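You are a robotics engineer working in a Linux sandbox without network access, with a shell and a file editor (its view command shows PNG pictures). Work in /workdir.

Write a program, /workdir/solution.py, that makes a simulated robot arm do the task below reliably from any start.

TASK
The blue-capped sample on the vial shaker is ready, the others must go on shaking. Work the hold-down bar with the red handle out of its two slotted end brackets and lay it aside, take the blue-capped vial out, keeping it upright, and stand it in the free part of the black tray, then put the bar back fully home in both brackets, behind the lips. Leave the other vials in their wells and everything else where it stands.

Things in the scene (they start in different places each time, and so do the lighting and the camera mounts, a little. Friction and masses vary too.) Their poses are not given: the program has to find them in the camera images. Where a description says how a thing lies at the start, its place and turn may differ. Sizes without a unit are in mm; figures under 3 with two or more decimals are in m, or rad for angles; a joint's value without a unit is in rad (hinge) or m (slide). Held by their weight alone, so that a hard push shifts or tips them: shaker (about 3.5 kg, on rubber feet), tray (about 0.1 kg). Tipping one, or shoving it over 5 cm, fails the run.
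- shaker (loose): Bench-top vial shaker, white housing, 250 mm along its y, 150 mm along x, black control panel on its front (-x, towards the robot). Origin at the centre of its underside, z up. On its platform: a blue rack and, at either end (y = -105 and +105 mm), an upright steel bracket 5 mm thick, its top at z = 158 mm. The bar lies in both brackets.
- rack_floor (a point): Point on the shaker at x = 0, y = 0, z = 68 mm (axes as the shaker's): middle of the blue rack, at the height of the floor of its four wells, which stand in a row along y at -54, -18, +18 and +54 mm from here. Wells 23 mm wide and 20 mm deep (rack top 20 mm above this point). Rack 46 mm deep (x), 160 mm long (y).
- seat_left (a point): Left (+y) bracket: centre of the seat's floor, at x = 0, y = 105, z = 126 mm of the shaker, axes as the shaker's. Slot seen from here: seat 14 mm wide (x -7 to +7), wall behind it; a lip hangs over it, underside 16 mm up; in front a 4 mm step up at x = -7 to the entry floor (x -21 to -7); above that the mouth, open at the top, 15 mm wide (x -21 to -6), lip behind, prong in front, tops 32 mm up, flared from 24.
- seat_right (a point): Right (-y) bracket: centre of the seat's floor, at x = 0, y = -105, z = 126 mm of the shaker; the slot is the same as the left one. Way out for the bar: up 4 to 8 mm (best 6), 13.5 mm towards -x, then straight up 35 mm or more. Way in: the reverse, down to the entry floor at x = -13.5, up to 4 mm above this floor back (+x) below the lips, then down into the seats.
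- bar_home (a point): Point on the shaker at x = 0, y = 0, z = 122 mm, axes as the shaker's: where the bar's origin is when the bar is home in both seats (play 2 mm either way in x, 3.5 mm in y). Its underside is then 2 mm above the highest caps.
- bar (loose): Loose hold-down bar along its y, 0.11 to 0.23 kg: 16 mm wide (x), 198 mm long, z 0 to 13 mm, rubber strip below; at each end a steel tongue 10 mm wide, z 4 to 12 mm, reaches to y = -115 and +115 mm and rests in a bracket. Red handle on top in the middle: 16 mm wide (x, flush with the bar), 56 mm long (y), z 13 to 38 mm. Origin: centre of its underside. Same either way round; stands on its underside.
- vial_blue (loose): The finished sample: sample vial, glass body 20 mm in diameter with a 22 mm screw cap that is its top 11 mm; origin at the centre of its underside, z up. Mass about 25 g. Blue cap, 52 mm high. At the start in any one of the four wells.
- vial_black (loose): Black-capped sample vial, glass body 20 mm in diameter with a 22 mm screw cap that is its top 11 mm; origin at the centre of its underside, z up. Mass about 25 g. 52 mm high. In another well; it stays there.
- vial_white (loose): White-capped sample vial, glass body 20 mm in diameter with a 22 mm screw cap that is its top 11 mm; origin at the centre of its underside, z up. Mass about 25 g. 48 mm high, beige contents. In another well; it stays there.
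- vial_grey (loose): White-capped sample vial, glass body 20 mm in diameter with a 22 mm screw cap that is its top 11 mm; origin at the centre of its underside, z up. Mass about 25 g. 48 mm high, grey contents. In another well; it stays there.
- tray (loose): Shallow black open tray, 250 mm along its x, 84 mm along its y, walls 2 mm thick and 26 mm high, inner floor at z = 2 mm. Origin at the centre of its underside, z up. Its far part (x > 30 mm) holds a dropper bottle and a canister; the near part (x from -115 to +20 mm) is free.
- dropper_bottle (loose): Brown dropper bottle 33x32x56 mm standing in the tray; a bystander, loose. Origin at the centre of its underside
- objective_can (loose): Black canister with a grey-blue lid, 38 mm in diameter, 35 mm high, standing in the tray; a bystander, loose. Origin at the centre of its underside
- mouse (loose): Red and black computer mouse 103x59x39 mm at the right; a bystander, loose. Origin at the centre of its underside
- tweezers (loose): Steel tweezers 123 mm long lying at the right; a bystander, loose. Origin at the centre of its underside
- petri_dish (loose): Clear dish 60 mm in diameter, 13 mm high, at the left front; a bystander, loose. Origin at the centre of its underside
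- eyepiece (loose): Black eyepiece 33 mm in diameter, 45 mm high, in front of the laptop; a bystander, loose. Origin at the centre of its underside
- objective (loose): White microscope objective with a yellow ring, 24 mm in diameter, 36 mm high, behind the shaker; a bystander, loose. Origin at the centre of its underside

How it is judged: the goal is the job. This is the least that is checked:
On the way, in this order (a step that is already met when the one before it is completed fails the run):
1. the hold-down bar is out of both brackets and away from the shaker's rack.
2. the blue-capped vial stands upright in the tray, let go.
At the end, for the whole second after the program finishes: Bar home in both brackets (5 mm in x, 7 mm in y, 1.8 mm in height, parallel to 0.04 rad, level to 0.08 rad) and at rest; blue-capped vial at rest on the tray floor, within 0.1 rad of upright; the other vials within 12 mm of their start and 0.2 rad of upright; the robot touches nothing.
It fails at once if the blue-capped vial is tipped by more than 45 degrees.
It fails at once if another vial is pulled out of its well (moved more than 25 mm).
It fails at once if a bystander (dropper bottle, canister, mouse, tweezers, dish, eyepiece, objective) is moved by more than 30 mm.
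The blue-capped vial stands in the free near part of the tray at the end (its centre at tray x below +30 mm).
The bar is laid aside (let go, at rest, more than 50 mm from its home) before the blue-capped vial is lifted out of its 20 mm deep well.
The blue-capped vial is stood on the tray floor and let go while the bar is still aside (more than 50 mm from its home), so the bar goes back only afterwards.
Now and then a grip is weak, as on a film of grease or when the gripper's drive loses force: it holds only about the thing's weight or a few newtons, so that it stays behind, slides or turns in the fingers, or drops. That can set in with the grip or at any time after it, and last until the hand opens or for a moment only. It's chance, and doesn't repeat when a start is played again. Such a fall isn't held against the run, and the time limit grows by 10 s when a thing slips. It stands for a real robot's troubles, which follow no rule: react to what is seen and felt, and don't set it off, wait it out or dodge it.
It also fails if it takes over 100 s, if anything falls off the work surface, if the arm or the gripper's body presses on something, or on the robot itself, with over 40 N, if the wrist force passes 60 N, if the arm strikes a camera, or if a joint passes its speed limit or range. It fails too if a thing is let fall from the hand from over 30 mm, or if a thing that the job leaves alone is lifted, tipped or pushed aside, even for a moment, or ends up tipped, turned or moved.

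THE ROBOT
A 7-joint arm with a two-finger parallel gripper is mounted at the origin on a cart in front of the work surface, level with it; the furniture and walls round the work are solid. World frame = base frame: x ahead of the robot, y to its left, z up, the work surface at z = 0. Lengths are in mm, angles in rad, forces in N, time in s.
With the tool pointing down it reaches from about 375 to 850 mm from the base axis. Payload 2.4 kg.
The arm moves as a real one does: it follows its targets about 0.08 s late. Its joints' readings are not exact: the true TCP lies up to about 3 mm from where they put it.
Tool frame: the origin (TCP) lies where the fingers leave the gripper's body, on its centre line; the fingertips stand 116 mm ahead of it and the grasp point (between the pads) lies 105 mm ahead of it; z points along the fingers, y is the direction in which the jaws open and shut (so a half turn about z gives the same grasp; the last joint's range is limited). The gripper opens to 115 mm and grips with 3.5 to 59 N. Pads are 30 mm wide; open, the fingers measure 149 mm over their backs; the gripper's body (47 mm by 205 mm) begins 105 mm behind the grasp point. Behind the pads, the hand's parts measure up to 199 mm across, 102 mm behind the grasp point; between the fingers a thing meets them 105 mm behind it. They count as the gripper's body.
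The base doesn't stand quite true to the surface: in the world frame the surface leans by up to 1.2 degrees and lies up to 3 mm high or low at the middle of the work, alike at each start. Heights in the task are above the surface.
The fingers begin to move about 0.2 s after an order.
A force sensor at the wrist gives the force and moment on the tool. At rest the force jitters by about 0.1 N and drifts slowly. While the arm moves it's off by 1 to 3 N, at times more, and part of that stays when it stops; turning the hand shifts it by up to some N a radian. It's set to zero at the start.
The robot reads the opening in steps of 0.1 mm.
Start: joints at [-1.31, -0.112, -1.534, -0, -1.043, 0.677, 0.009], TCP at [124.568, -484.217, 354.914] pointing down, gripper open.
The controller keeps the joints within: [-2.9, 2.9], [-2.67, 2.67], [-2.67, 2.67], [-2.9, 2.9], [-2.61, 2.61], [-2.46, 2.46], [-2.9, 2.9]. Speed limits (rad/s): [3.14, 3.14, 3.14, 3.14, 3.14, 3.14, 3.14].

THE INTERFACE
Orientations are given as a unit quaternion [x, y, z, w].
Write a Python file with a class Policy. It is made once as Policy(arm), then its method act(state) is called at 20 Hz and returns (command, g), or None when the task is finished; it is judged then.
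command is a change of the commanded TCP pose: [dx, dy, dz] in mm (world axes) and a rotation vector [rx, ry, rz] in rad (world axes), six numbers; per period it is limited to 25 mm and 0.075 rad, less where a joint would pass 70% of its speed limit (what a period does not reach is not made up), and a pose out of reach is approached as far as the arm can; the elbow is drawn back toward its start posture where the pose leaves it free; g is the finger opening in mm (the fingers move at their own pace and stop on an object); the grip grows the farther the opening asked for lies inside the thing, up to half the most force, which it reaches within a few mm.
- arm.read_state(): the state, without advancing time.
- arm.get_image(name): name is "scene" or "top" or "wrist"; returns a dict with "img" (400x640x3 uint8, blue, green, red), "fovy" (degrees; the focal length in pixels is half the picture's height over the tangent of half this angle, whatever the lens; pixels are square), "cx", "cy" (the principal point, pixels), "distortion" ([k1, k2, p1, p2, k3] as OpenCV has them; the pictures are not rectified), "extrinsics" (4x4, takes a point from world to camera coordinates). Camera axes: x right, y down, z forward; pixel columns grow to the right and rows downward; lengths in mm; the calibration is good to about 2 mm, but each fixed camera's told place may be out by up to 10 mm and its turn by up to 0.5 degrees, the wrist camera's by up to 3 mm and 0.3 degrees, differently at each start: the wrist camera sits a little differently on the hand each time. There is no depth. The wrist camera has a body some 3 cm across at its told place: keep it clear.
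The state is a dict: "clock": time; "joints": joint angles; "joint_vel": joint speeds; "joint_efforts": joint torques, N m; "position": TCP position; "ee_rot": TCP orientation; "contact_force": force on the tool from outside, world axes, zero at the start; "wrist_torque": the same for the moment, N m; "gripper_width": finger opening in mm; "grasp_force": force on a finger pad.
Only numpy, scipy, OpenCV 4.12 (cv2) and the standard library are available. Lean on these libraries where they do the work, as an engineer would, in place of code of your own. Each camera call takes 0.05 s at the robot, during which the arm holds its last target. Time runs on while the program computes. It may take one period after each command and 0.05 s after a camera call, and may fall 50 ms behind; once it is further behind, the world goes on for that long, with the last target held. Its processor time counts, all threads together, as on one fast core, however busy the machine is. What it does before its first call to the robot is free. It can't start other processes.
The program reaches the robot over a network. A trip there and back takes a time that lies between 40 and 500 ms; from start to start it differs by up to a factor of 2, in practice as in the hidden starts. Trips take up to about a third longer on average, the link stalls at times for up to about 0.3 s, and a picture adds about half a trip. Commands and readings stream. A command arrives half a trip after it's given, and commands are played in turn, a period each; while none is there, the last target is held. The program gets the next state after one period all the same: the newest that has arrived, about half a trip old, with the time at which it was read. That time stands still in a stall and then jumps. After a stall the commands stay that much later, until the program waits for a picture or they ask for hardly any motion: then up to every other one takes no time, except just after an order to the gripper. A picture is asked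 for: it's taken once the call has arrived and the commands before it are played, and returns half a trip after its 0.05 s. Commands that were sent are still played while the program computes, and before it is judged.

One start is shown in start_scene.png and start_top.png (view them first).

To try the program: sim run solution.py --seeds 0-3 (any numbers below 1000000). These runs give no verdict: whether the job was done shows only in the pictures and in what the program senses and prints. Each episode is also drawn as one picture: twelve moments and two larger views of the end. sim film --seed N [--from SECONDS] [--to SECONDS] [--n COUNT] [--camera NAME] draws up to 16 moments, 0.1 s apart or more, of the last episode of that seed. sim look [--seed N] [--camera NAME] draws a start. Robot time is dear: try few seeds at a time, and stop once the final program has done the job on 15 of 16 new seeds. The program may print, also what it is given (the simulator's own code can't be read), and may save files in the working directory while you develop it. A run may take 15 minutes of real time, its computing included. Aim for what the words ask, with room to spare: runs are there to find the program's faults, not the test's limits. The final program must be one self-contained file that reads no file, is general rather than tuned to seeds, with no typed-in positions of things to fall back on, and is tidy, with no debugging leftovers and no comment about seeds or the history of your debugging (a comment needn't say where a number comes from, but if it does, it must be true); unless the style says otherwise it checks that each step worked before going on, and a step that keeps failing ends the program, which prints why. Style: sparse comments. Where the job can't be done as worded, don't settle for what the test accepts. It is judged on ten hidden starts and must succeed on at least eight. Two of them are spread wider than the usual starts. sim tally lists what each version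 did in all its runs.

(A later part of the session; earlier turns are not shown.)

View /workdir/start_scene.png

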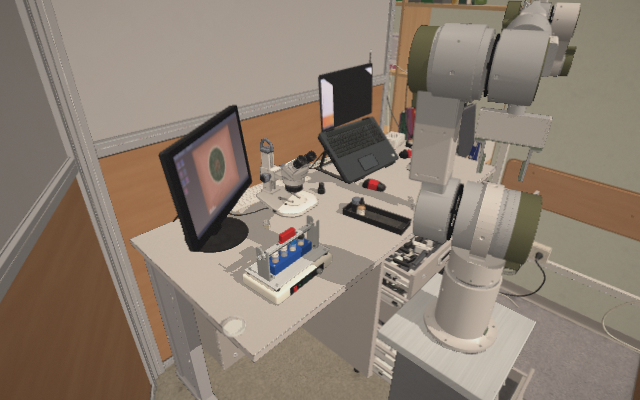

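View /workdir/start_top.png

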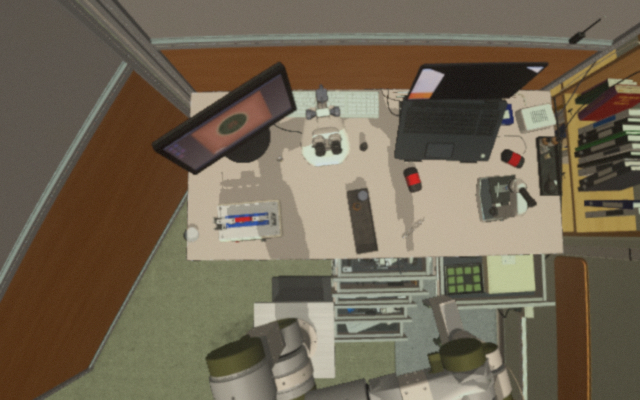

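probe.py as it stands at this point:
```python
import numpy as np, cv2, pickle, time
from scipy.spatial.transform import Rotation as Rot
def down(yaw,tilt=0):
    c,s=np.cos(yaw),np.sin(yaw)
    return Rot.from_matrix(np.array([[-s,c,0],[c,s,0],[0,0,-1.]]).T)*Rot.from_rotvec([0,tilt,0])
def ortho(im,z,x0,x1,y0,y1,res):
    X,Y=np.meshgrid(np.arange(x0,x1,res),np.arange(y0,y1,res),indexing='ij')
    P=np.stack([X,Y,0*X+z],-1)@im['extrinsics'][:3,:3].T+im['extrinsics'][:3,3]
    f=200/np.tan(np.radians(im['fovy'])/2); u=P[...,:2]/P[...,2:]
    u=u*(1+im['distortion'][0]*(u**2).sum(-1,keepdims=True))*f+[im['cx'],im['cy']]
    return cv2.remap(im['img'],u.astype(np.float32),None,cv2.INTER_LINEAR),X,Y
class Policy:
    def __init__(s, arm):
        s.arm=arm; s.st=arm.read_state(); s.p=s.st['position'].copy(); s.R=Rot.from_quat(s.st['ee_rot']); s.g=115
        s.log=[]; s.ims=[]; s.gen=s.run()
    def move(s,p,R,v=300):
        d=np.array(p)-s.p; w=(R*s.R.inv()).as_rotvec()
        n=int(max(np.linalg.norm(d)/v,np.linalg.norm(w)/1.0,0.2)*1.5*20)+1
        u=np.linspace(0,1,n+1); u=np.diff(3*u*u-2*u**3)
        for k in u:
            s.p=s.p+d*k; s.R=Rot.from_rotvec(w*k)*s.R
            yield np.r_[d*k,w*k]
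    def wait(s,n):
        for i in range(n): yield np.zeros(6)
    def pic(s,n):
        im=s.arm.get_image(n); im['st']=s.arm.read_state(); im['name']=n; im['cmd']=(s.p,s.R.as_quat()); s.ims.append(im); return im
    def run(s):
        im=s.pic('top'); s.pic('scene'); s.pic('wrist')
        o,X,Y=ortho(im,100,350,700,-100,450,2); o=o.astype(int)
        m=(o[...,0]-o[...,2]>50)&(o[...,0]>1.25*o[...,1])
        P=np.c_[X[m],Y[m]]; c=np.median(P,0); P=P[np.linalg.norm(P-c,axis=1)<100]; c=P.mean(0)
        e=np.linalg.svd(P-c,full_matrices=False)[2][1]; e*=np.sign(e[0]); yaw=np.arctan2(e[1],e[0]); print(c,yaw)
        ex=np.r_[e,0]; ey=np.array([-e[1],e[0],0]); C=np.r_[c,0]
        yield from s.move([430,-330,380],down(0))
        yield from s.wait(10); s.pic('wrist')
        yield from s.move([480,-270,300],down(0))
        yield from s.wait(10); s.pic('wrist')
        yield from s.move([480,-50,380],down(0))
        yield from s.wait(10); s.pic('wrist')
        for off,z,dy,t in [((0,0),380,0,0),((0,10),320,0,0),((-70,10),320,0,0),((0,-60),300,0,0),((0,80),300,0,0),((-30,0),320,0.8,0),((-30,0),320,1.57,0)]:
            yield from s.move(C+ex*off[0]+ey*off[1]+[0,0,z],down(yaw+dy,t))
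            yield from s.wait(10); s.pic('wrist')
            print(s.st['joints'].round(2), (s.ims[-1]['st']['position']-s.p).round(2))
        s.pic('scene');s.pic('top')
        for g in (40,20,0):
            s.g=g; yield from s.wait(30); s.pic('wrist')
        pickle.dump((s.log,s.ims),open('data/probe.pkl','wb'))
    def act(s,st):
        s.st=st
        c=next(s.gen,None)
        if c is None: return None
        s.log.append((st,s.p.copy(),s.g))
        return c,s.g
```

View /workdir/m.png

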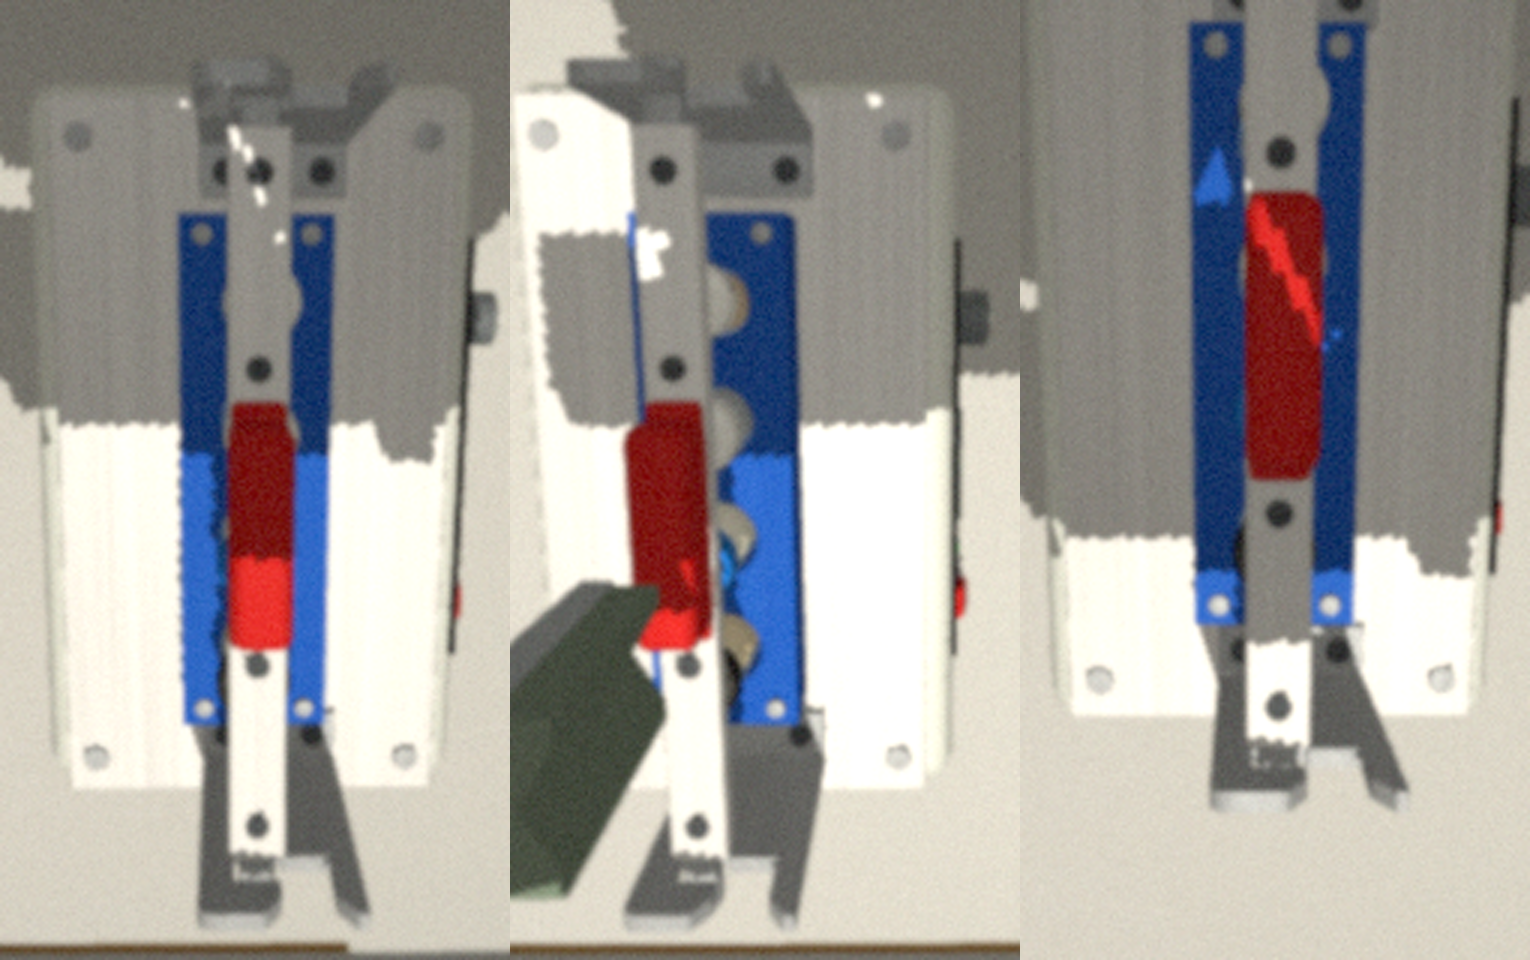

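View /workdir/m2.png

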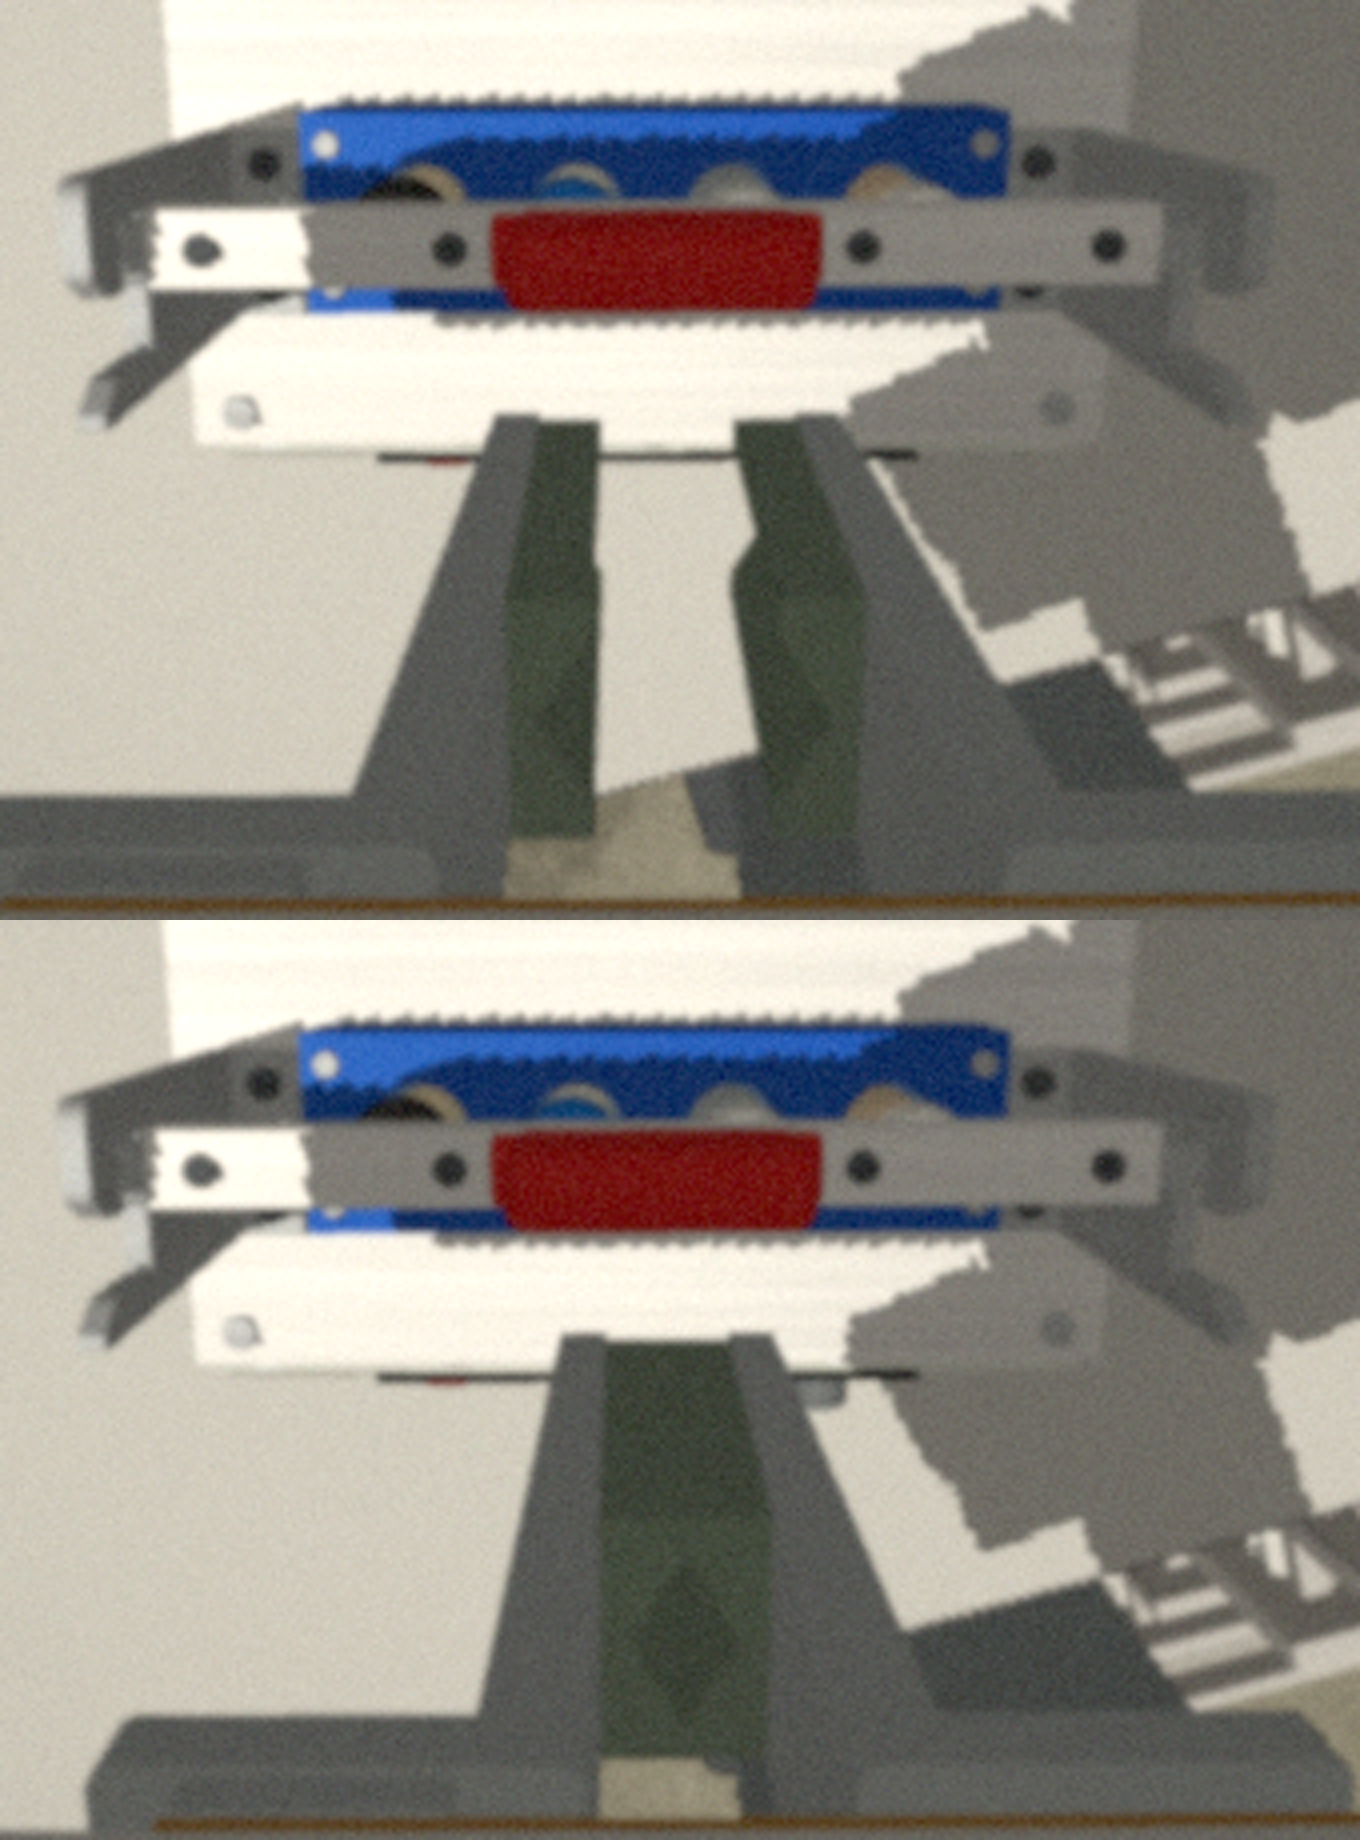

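```bash
cd /workdir; for s in 7 8 9 10 11 12 13 14 15 16 17; do sim look --seed $s --camera top >/dev/null; done; python3 -c "
import cv2,numpy as np,pickle
from probe import ortho
log,ims=pickle.load(open('data/probe.pkl','rb'))
L=[ims[0]['img']]+[cv2.imread(f'pics/look_{i}.png') for i in list(range(1,7))+list(range(8,19))]
O=[]
for I in L:
  o,X,Y=ortho(dict(ims[0],img=I),0,300,900,-600,450,2); o=o[::-1,::-1].copy()
  for x in range(300,900,100): cv2.line(o,(0,(900-x)//2),(8,(900-x)//2),(0,0,255)); cv2.putText(o,str(x),(10,(900-x)//2),0,.35,(0,0,255))
  for y in range(-600,450,100): cv2.line(o,((450-y)//2,290),((450-y)//2,300),(0,0,255)); cv2.putText(o,str(y),((450-y)//2,288),0,.35,(0,0,255))
  O.append(o)
cv2.imwrite('m.png',np.vstack([np.hstack(O[i:i+3]) for i in range(0,18,3)]))
"
```

View /workdir/m.png

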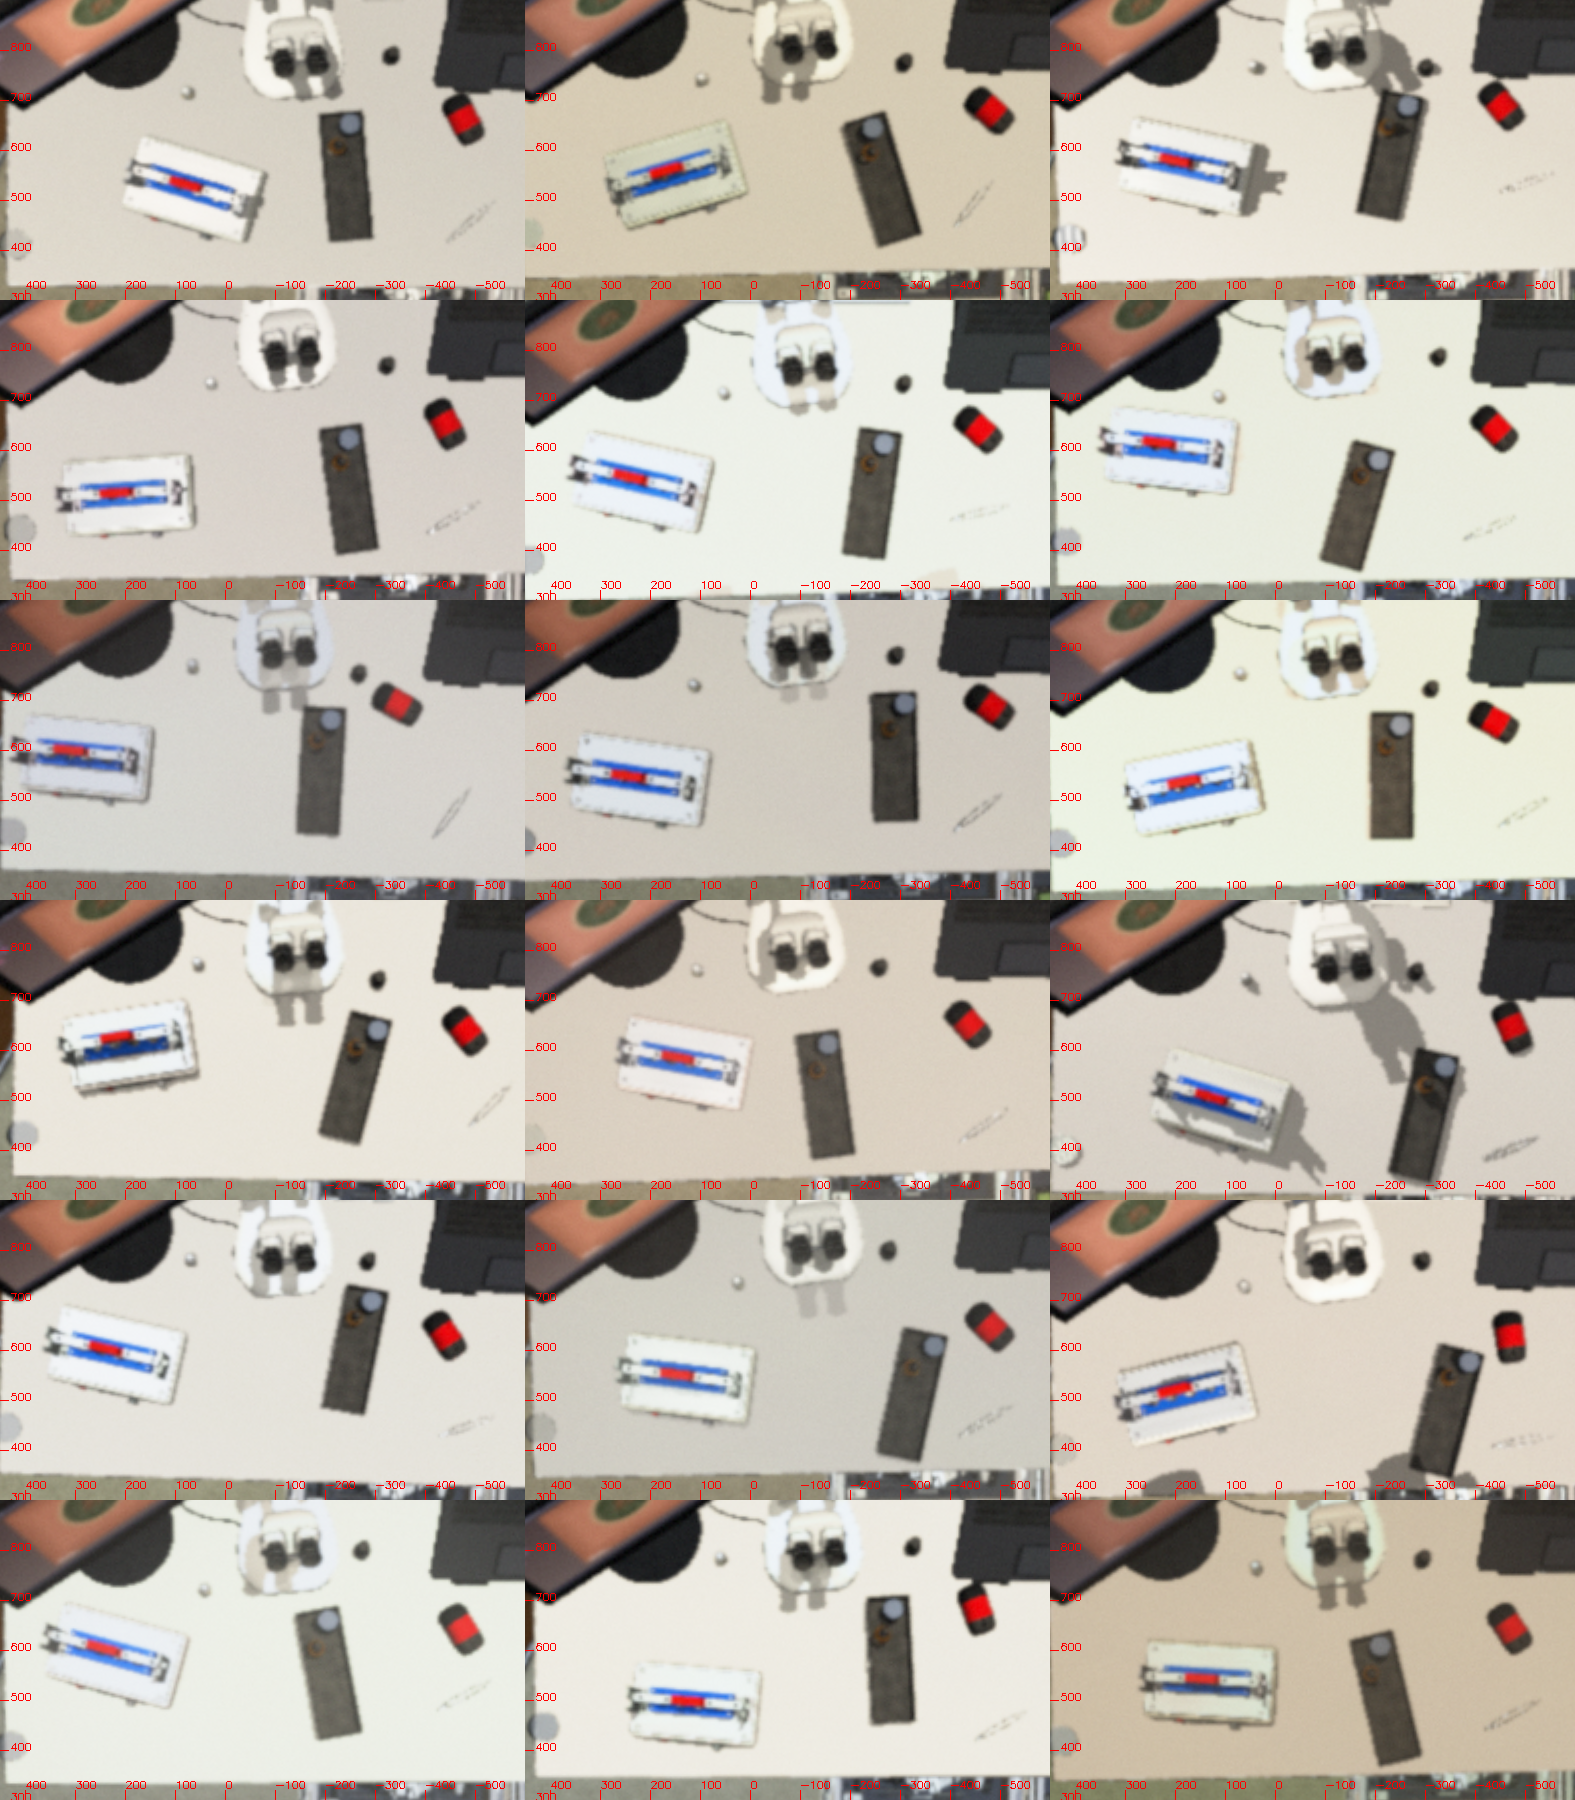

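```bash
cd /workdir; cat > t1.py <<'E'
import cv2,numpy as np,pickle
from scipy.spatial.transform import Rotation as Rot
np.set_printoptions(precision=2,suppress=True,linewidth=200)
log,ims=pickle.load(open('data/probe.pkl','rb'))
def K(im):
    f=200/np.tan(np.radians(im['fovy'])/2); return np.array([[f,0,im['cx']],[0,f,im['cy']],[0,0,1]])
def proj(im,P):
    E=im['extrinsics']; return cv2.projectPoints(np.array(P,float),cv2.Rodrigues(E[:3,:3])[0],E[:3,3],K(im),im['distortion'])[0][:,0]
out=[]
for i in (12,15):
    im=ims[i]; st=im['st']; R=Rot.from_quat(st['ee_rot']); w=st['gripper_width']/2
    k=5; o=cv2.resize(cv2.convertScaleAbs(im['img'][200:360,160:500],alpha=2.5),None,fx=k,fy=k,interpolation=cv2.INTER_CUBIC)
    for s in (-1,1):
        P=[(-15,s*(w+10),116),(-15,s*w,116),(15,s*w,116),(15,s*w,60)]
        u=(proj(im,R.apply(P)+st['position'])-[160,200]+.5)*k-.5
        cv2.polylines(o,[u.round().astype(np.int32)],False,(0,0,255))
    out.append(o)
cv2.imwrite('m.png',np.vstack(out))
def tri(a,b):
    A=[];B=[]
    for im,u in ((ims[1],a),(ims[0],b)):
        T=np.linalg.inv(im['extrinsics']); d=T[:3,:3]@np.r_[cv2.undistortPoints(np.array([[u]],float),K(im),im['distortion'])[0,0],1]; d/=np.linalg.norm(d)
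        M=np.eye(3)-np.outer(d,d); A.append(M);B.append(M@T[:3,3])
    return np.linalg.lstsq(np.vstack(A),np.hstack(B),rcond=None)[0]
cv2.imwrite('m2.png',np.hstack([cv2.resize(ims[1]['img'][80:300,130:350],None,fx=4,fy=4),cv2.resize(ims[0]['img'][40:260,140:360],None,fx=4,fy=4)]))
E
python3 t1.py
```

View /workdir/m.png

View /workdir/m2.png

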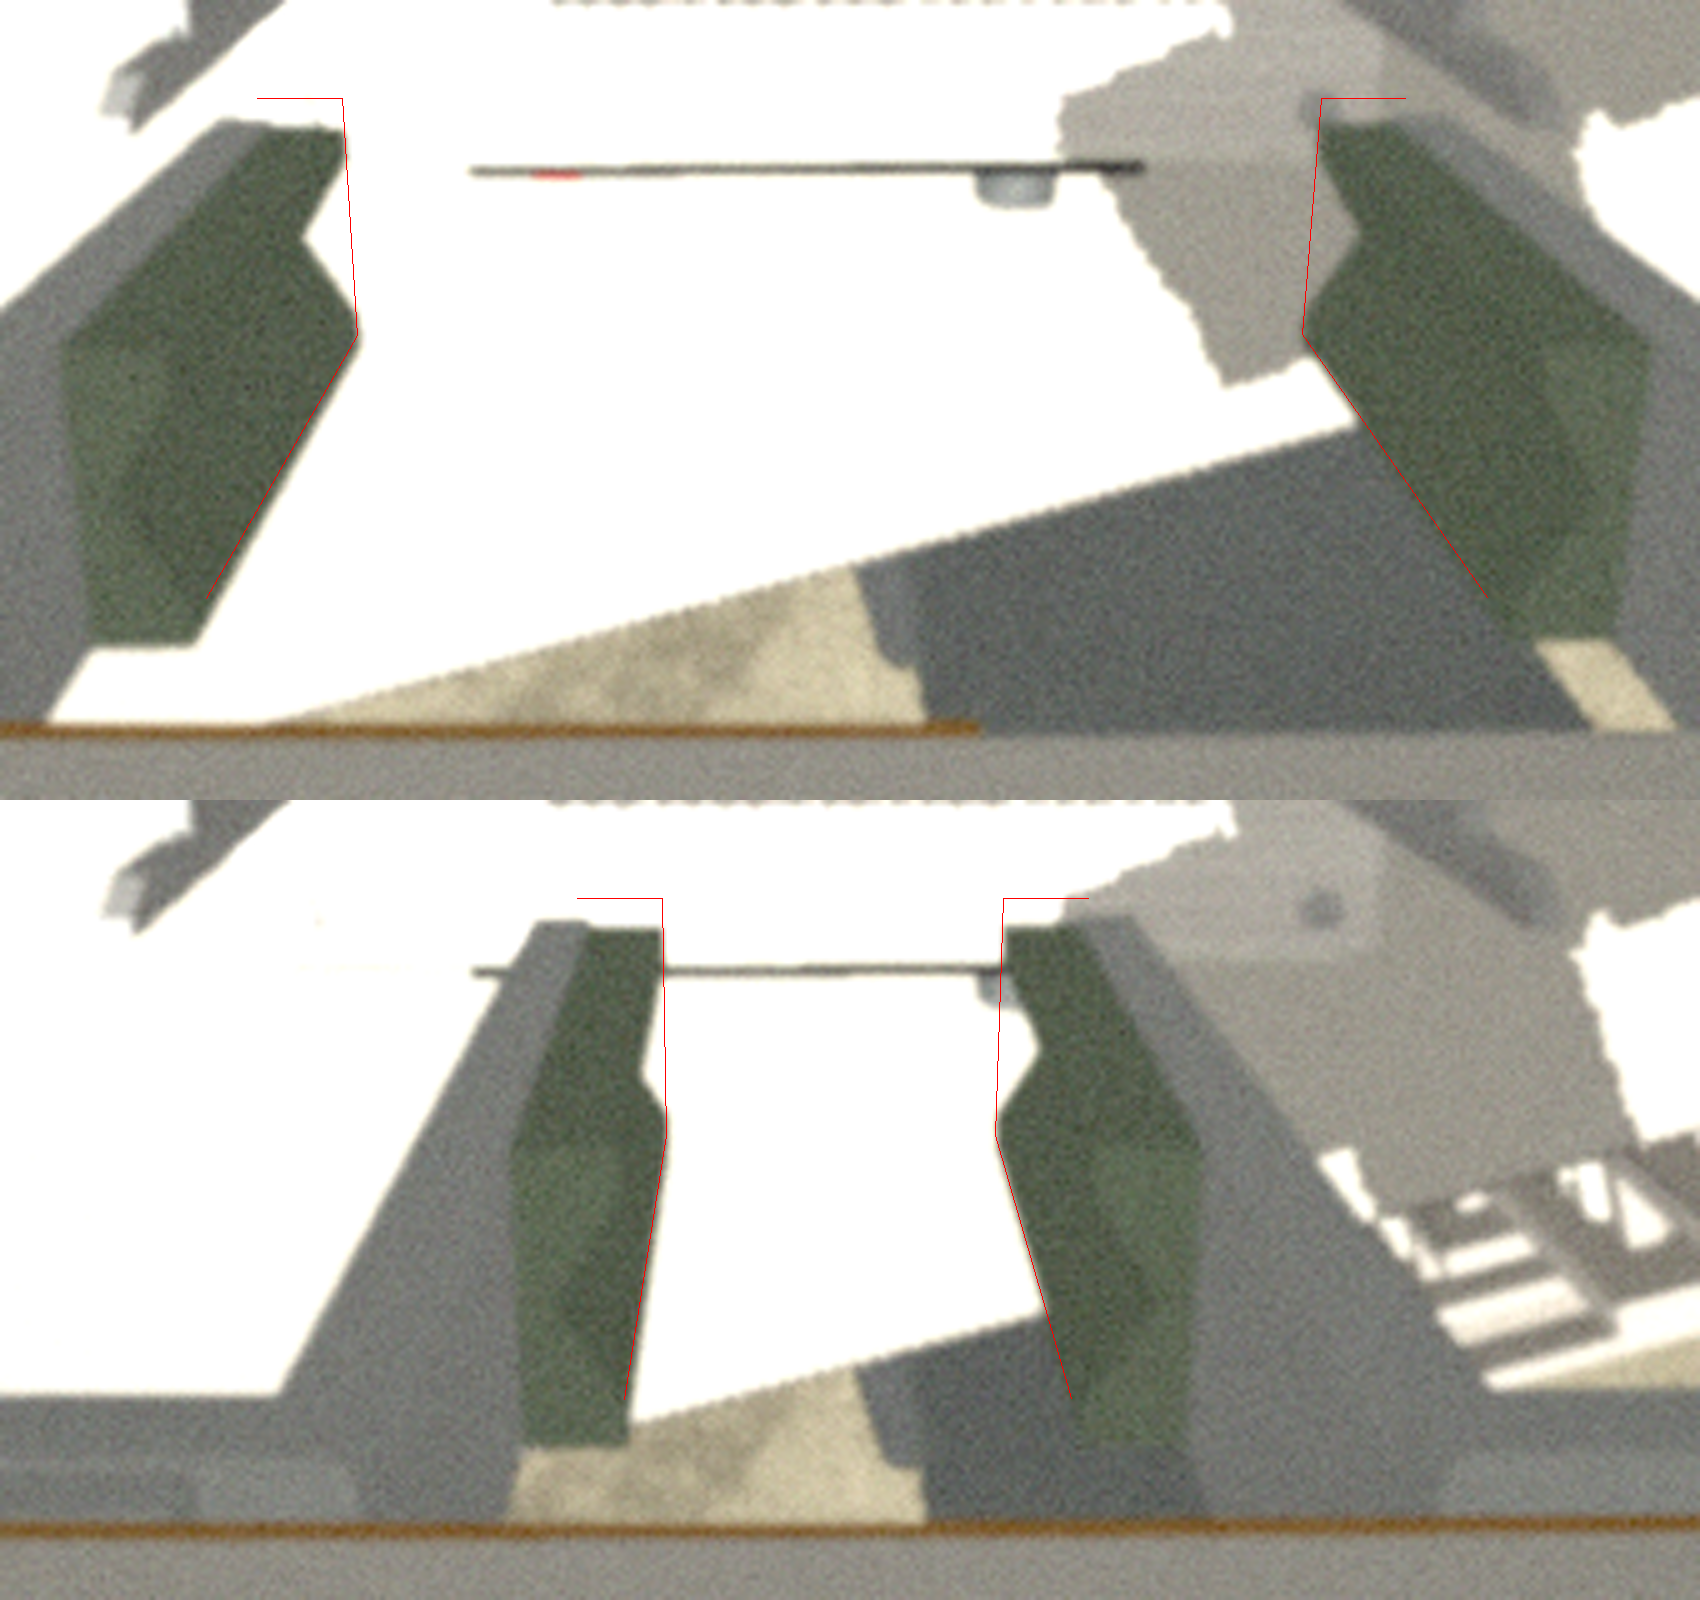

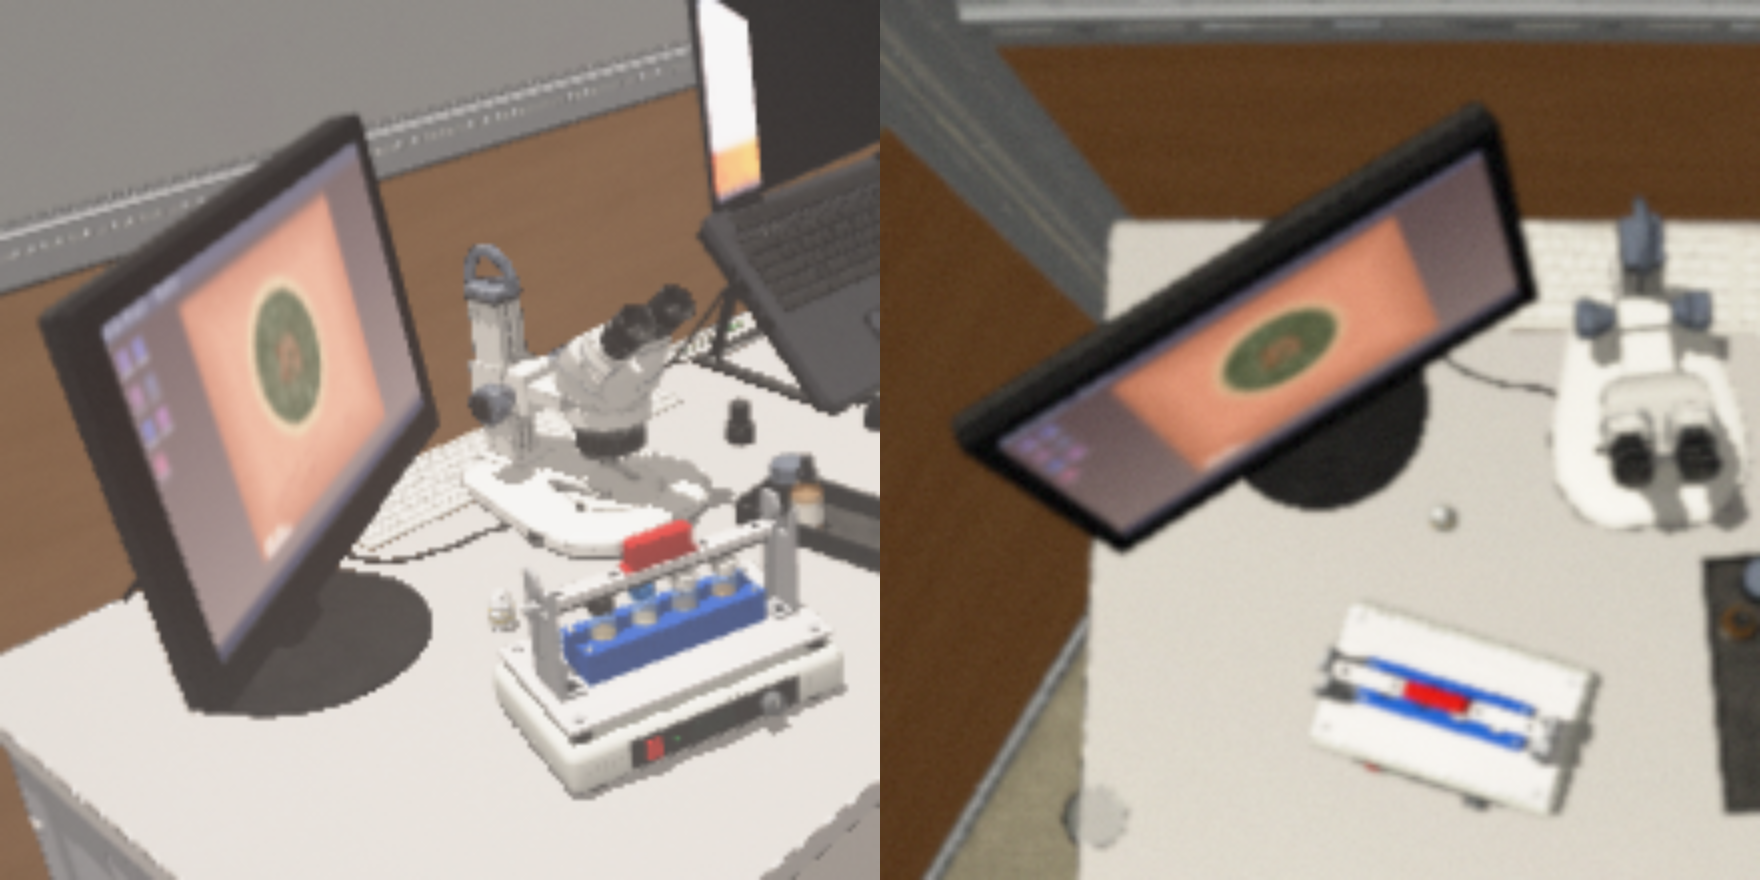

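```bash
cd /workdir; cat >> t1.py <<'E'
s=lambda x,y:(130+x/4,80+y/4); t=lambda x,y:(140+(x-880)/4,40+y/4)
for n,a,b in (('tl',s(65,318),t(962,445)),('bl',s(218,705),t(1122,550)),('tr',s(357,118),t(1497,125)),('br',s(438,425),t(1535,297)),('eye',s(633,325),t(1632,465))): print(n,tri(a,b))
E
python3 t1.py
cat > vis.py <<'E'
import cv2
import numpy as np
from scipy.optimize import least_squares
from scipy.spatial.transform import Rotation as Rot

def pose(xyz=(0, 0, 0), rotvec=(0, 0, 0)):
    T = np.eye(4)
    T[:3, :3] = cv2.Rodrigues(np.array(rotvec, float))[0]
    T[:3, 3] = xyz
    return T

def apply(T, P):
    return np.asarray(P, float) @ T[:3, :3].T + T[:3, 3]

inv=np.linalg.inv
def tool_pose(st): return pose(st['position'],Rot.from_quat(st['ee_rot']).as_rotvec())

class View:
    def __init__(self, shot):
        self.img = shot["img"].astype(np.float32)
        f = self.img.shape[0] / 2 / np.tan(np.radians(shot["fovy"]) / 2)
        self.K = np.array([[f, 0, shot["cx"]], [0, f, shot["cy"]], [0, 0, 1]])
        self.dist = np.asarray(shot["distortion"], float)
        self.cam = inv(shot["extrinsics"])
        b, g, r = cv2.split(cv2.GaussianBlur(self.img, (0, 0), 0.7))
        self.blue, self.red, self.grey = b - r, r - (b + g) / 2, (b + g + r) / 3
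    def pixels(self, P):
        return cv2.projectPoints(np.ascontiguousarray(P,float).reshape(-1,3), np.zeros(3), np.zeros(3), self.K, self.dist)[0][:, 0]
    def rays(self, uv):
        return cv2.undistortPoints(np.array(uv, float).reshape(-1, 1, 2), self.K, self.dist)[:, 0]

def sample(ch, uv):
    return cv2.remap(ch, uv.astype(np.float32), None, cv2.INTER_LINEAR, borderMode=cv2.BORDER_REPLICATE)

def find_edges(view, T, ch, segments, reach, contrast, step=3.0):
    """ch falls from left to right of each segment as seen in the picture"""
    P=[];Q=[]
    for a,b in segments:
        a,b=np.array(a,float),np.array(b,float); L=np.linalg.norm(b-a)
        p=np.linspace(a,b,max(2,int(L/step))); P.append(p); Q.append(p+(b-a)/L)
    P,Q=np.vstack(P),np.vstack(Q)
    u=view.pixels(apply(T,P)); t=view.pixels(apply(T,Q))-u; t/=np.linalg.norm(t,axis=1,keepdims=True)
    n=np.c_[t[:,1],-t[:,0]]
    s=np.arange(-reach-1,reach+1.01,0.5)
    prof=sample(ch,u[:,None]+s[None,:,None]*n[:,None])
    drop=prof[:,:-4]-prof[:,4:]; k=drop.argmax(1); i=np.arange(len(k))
    ok=(k>0)&(k<drop.shape[1]-1)&(drop[i,k]>contrast)&(u[:,1]>2)&(u[:,1]<338)&(u[:,0]>2)&(u[:,0]<637)
    k=np.clip(k,1,drop.shape[1]-2); a,b,c=drop[i,k-1],drop[i,k],drop[i,k+1]
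    d=s[k+2]+0.25*(a-c)/np.minimum(a-2*b+c,-1e-6)
    return P[ok],view.rays(u+d[:,None]*n)[ok],n[ok]

def outline(view,T,lo,hi,trim=4):
    C=np.array([[x,y,z] for x in (lo[0],hi[0]) for y in (lo[1],hi[1]) for z in (lo[2],hi[2])],float)
    H=C[cv2.convexHull(view.pixels(apply(T,C)).astype(np.float32),returnPoints=False)[:,0]]
    seg=[]
    for a,b in zip(H,np.roll(H,-1,0)):
        e=(b-a)/np.linalg.norm(b-a)
        if abs(e[2])<0.01: seg.append((a+trim*e,b-trim*e))
    return seg

def find_spots(view,T,pts,reach,rad=2.5):
    out=[]
    for p in pts:
        pc=apply(T,p); u=view.pixels(pc)[0]; r=rad*view.K[0,0]/pc[2]
        if not(8<u[0]<632 and 8<u[1]<335): continue
        h=int(reach+2*r+2); w=cv2.getRectSubPix(view.grey,(2*h+1,2*h+1),tuple(u))
        k=2*int(r+2)+1
        bg=cv2.morphologyEx(w,cv2.MORPH_CLOSE,cv2.getStructuringElement(cv2.MORPH_ELLIPSE,(k,k)))
        d=cv2.GaussianBlur(1-w/(bg+1),(0,0),r/3); Y,X=np.mgrid[-h:h+1,-h:h+1]
        j=np.argmax(d*(X*X+Y*Y<=reach**2))
        if d.flat[j]<0.3: continue
        m=np.maximum(d-0.5*d.flat[j],0)*((X-X.flat[j])**2+(Y-Y.flat[j])**2<(1.5*r)**2)
        out.append((p,u+[(m*X).sum()/m.sum(),(m*Y).sum()/m.sum()]))
    return out
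E
cat > t2.py <<'E'
from vis import *
import pickle
np.set_printoptions(precision=2,suppress=True,linewidth=200)
log,ims=pickle.load(open('data/probe.pkl','rb'))
M=inv(tool_pose(ims[2]['st']))@inv(ims[2]['extrinsics'])
V=[View(ims[i]) for i in (6,7,8,9,10,11,12,15)]
for v,i in zip(V,(6,7,8,9,10,11,12,15)): v.tool=v.cam@inv(M); v.w=ims[i]['st']['gripper_width']/2
v=V[1]; m=(v.blue>0.5*v.grey+10); uv=np.argwhere(m)[:,::-1]; d=np.c_[v.rays(uv),np.ones(len(uv))]@v.cam[:3,:3].T
P=v.cam[:3,3]+d*((88-v.cam[2,3])/d[:,2:]); r=cv2.minAreaRect(P[:,:2].astype(np.float32)); print(r)
S0=pose([*r[0],0],[0,0,-0.289]); 
# x: mount6, shaker6, bar6, screws a,b,zs, padx, padfar, handle top
x=np.zeros(25); x[18:]=[35,88,13,14,14,0,0]
def fr(x): return M@pose(x[:3],x[3:6]/100), S0@pose(x[6:9],x[9:12]/100), S0@pose(x[6:9],x[9:12]/100)@pose(x[12:15]+[0,0,122],x[15:18]/100)
for reach in (7,4,3,3):
    Mx,S,B=fr(x); obs=[]
    for v in V:
        C=inv(v.tool@Mx)
        obs.append((v,'S',*find_edges(v,C@S,v.blue,outline(v,C@S,(-23,-80,60),(23,80,88)),reach,10)))
        obs.append((v,'H',*find_edges(v,C@B,v.red,outline(v,C@B,(-8,-28,13),(8,28,38)),reach,10)))
        w=v.w; seg=[((-14,w+8,116),(-14,w+1,116)),((14,w,110),(14,w,60)),((-14,-w-1,116),(-14,-w-8,116)),((14,-w,60),(14,-w,110))]
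        obs.append((v,'F',*find_edges(v,inv(Mx),-v.grey,seg,reach,10,2)))
        sp=find_spots(v,C@B,[(0,y,13) for y in (-x[19],-x[18],x[18],x[19])],reach+2)
        for n in ((1,0),(0,1)): obs.append((v,'B',np.array([p for p,u in sp]),v.rays([u for p,u in sp]),np.array([n]*len(sp))))
    def res(x,split=False):
        Mx,S,B=fr(x); R=[]
        for v,k,P,m,n in obs:
            C=inv(v.tool@Mx); P=P.copy()
            if k=='B': P[:,1]=np.sign(P[:,1])*np.where(abs(P[:,1])>60,x[19],x[18]); P[:,2]=x[20]
            if k=='F': P[:,0]=np.where(P[:,0]<0,-x[21],x[22])
            p=apply({'S':C@S,'H':C@B,'B':C@B,'F':inv(Mx)}[k],P)
            R.append((((p[:,:2]/p[:,2:]-m)*n).sum(1)*339+(x[23] if k=='S' else x[24] if k=='H' else 0))*(3 if k=='B' else 1))
        if split: return R
        return np.r_[np.concatenate(R),x[:3]/2,x[3:6]/.3,x[14]*5,x[15:17]*10,(x[20]-13)]
    x=least_squares(res,x,loss='soft_l1',f_scale=0.4).x
    print(x[:6],x[6:12],x[12:18],x[18:])
for o,r in zip(obs,res(x,True)): print(o[1],len(r),np.round([np.median(r),np.median(abs(r))],2), r if o[1]=='B' else '')
print(fr(x)[1]*[100,100,100,1])
E
python3 t2.py
```

```text
tl [682.62 373.6  406.21]
bl [656.42 357.09 107.85]
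tr [928.87 -20.82 399.04]
br [902.42 -32.67  95.54]
eye [ 707.18 -123.66  217.89]
((515.0026245117188, 58.2664794921875), (161.2802734375, 45.33024978637695), 73.5586929321289)
[-0.83 -1.79 -0.88  0.06  0.41  0.33] [-0.64 -2.85  5.91  0.93  0.2  -0.31] [ 0.16  1.34 -4.6  -0.    0.    0.17] [39.85 87.9  16.62 13.66 14.31 -0.63 -0.28]
[-0.82 -2.01 -0.4   0.03  0.38  0.32] [-0.54 -2.81  5.61  1.02  0.16 -0.33] [ 0.18  1.37 -4.46 -0.01  0.01  0.19] [39.9  87.87 16.35 13.85 14.28 -0.64 -0.34]
[-0.83 -1.92 -0.41  0.06  0.39  0.33] [-0.53 -2.8   5.51  1.04  0.15 -0.33] [ 0.2   1.38 -4.02 -0.01  0.01  0.19] [39.9  87.87 16.03 13.8  14.34 -0.64 -0.39]
[-0.82 -1.93 -0.4   0.06  0.38  0.32] [-0.56 -2.79  5.55  1.05  0.18 -0.33] [ 0.18  1.38 -3.85 -0.01  0.01  0.19] [39.89 87.86 15.85 13.8  14.34 -0.64 -0.41]
S 114 [-0.14  0.14] 
H 34 [-0.18  0.21] 
F 48 [0.03 0.06] 
B 4 [0.27 0.27] [ 2.33 -0.    0.4   0.14]
B 4 [0.19 0.38] [-0.28 -0.1   0.68  0.48]
S 114 [-0.08  0.14] 
H 34 [-0.15  0.17] 
F 55 [0.03 0.06] 
B 4 [-0.06  0.46] [-1.49  0.19  0.61 -0.3 ]
B 4 [-0.09  0.14] [-0.08 -0.44 -0.11  0.18]
S 85 [-0.05  0.4 ] 
H 30 [1.44 1.53] 
F 55 [0.04 0.06] 
B 4 [0.33 0.33] [ 0.32  0.35  0.34 -0.19]
B 4 [-0.63  0.63] [-0.54 -1.11 -0.13 -0.72]
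S 100 [-0.07  0.14] 
H 30 [-0.27  0.27] 
F 56 [0.01 0.08] 
B 2 [-0.13  0.2 ] [ 0.07 -0.33]
B 2 [0.67 0.67] [0.33 1.  ]
S 114 [0.01 0.13] 
H 34 [-0.42  0.46] 
F 56 [0.04 0.06] 
B 3 [-0.07  0.1 ] [ 0.11 -0.1  -0.07]
B 3 [-1.91  1.91] [-1.91 -2.7  -0.93]
S 112 [-0.08  0.15] 
H 34 [-0.12  0.17] 
F 51 [-0.04  0.06] 
B 3 [-0.11  0.11] [-0.11  0.1  -0.17]
B 3 [-0.02  0.13] [-0.02 -0.13  0.74]
S 90 [0.1  0.17] 
H 35 [0.43 0.46] 
F 39 [0.03 0.06] 
B 4 [-0.33  0.39] [-0.37 -0.28  0.45 -0.41]
B 4 [0.06 0.12] [ 0.16 -0.08  0.29 -0.04]
S 89 [0.32 0.34] 
H 36 [0.56 0.58] 
F 48 [-0.1  0.1] 
B 4 [-0.35  0.46] [-0.51 -0.22  0.44 -0.49]
B 4 [-0.09  0.09] [-0.   -0.09 -0.17 -0.08]
[[ 95.76  28.82  -0.13 513.67]
 [-28.82  95.75  -1.06  55.76]
 [ -0.18   1.05  99.99   5.55]
 [  0.     0.     0.     1.  ]]
```

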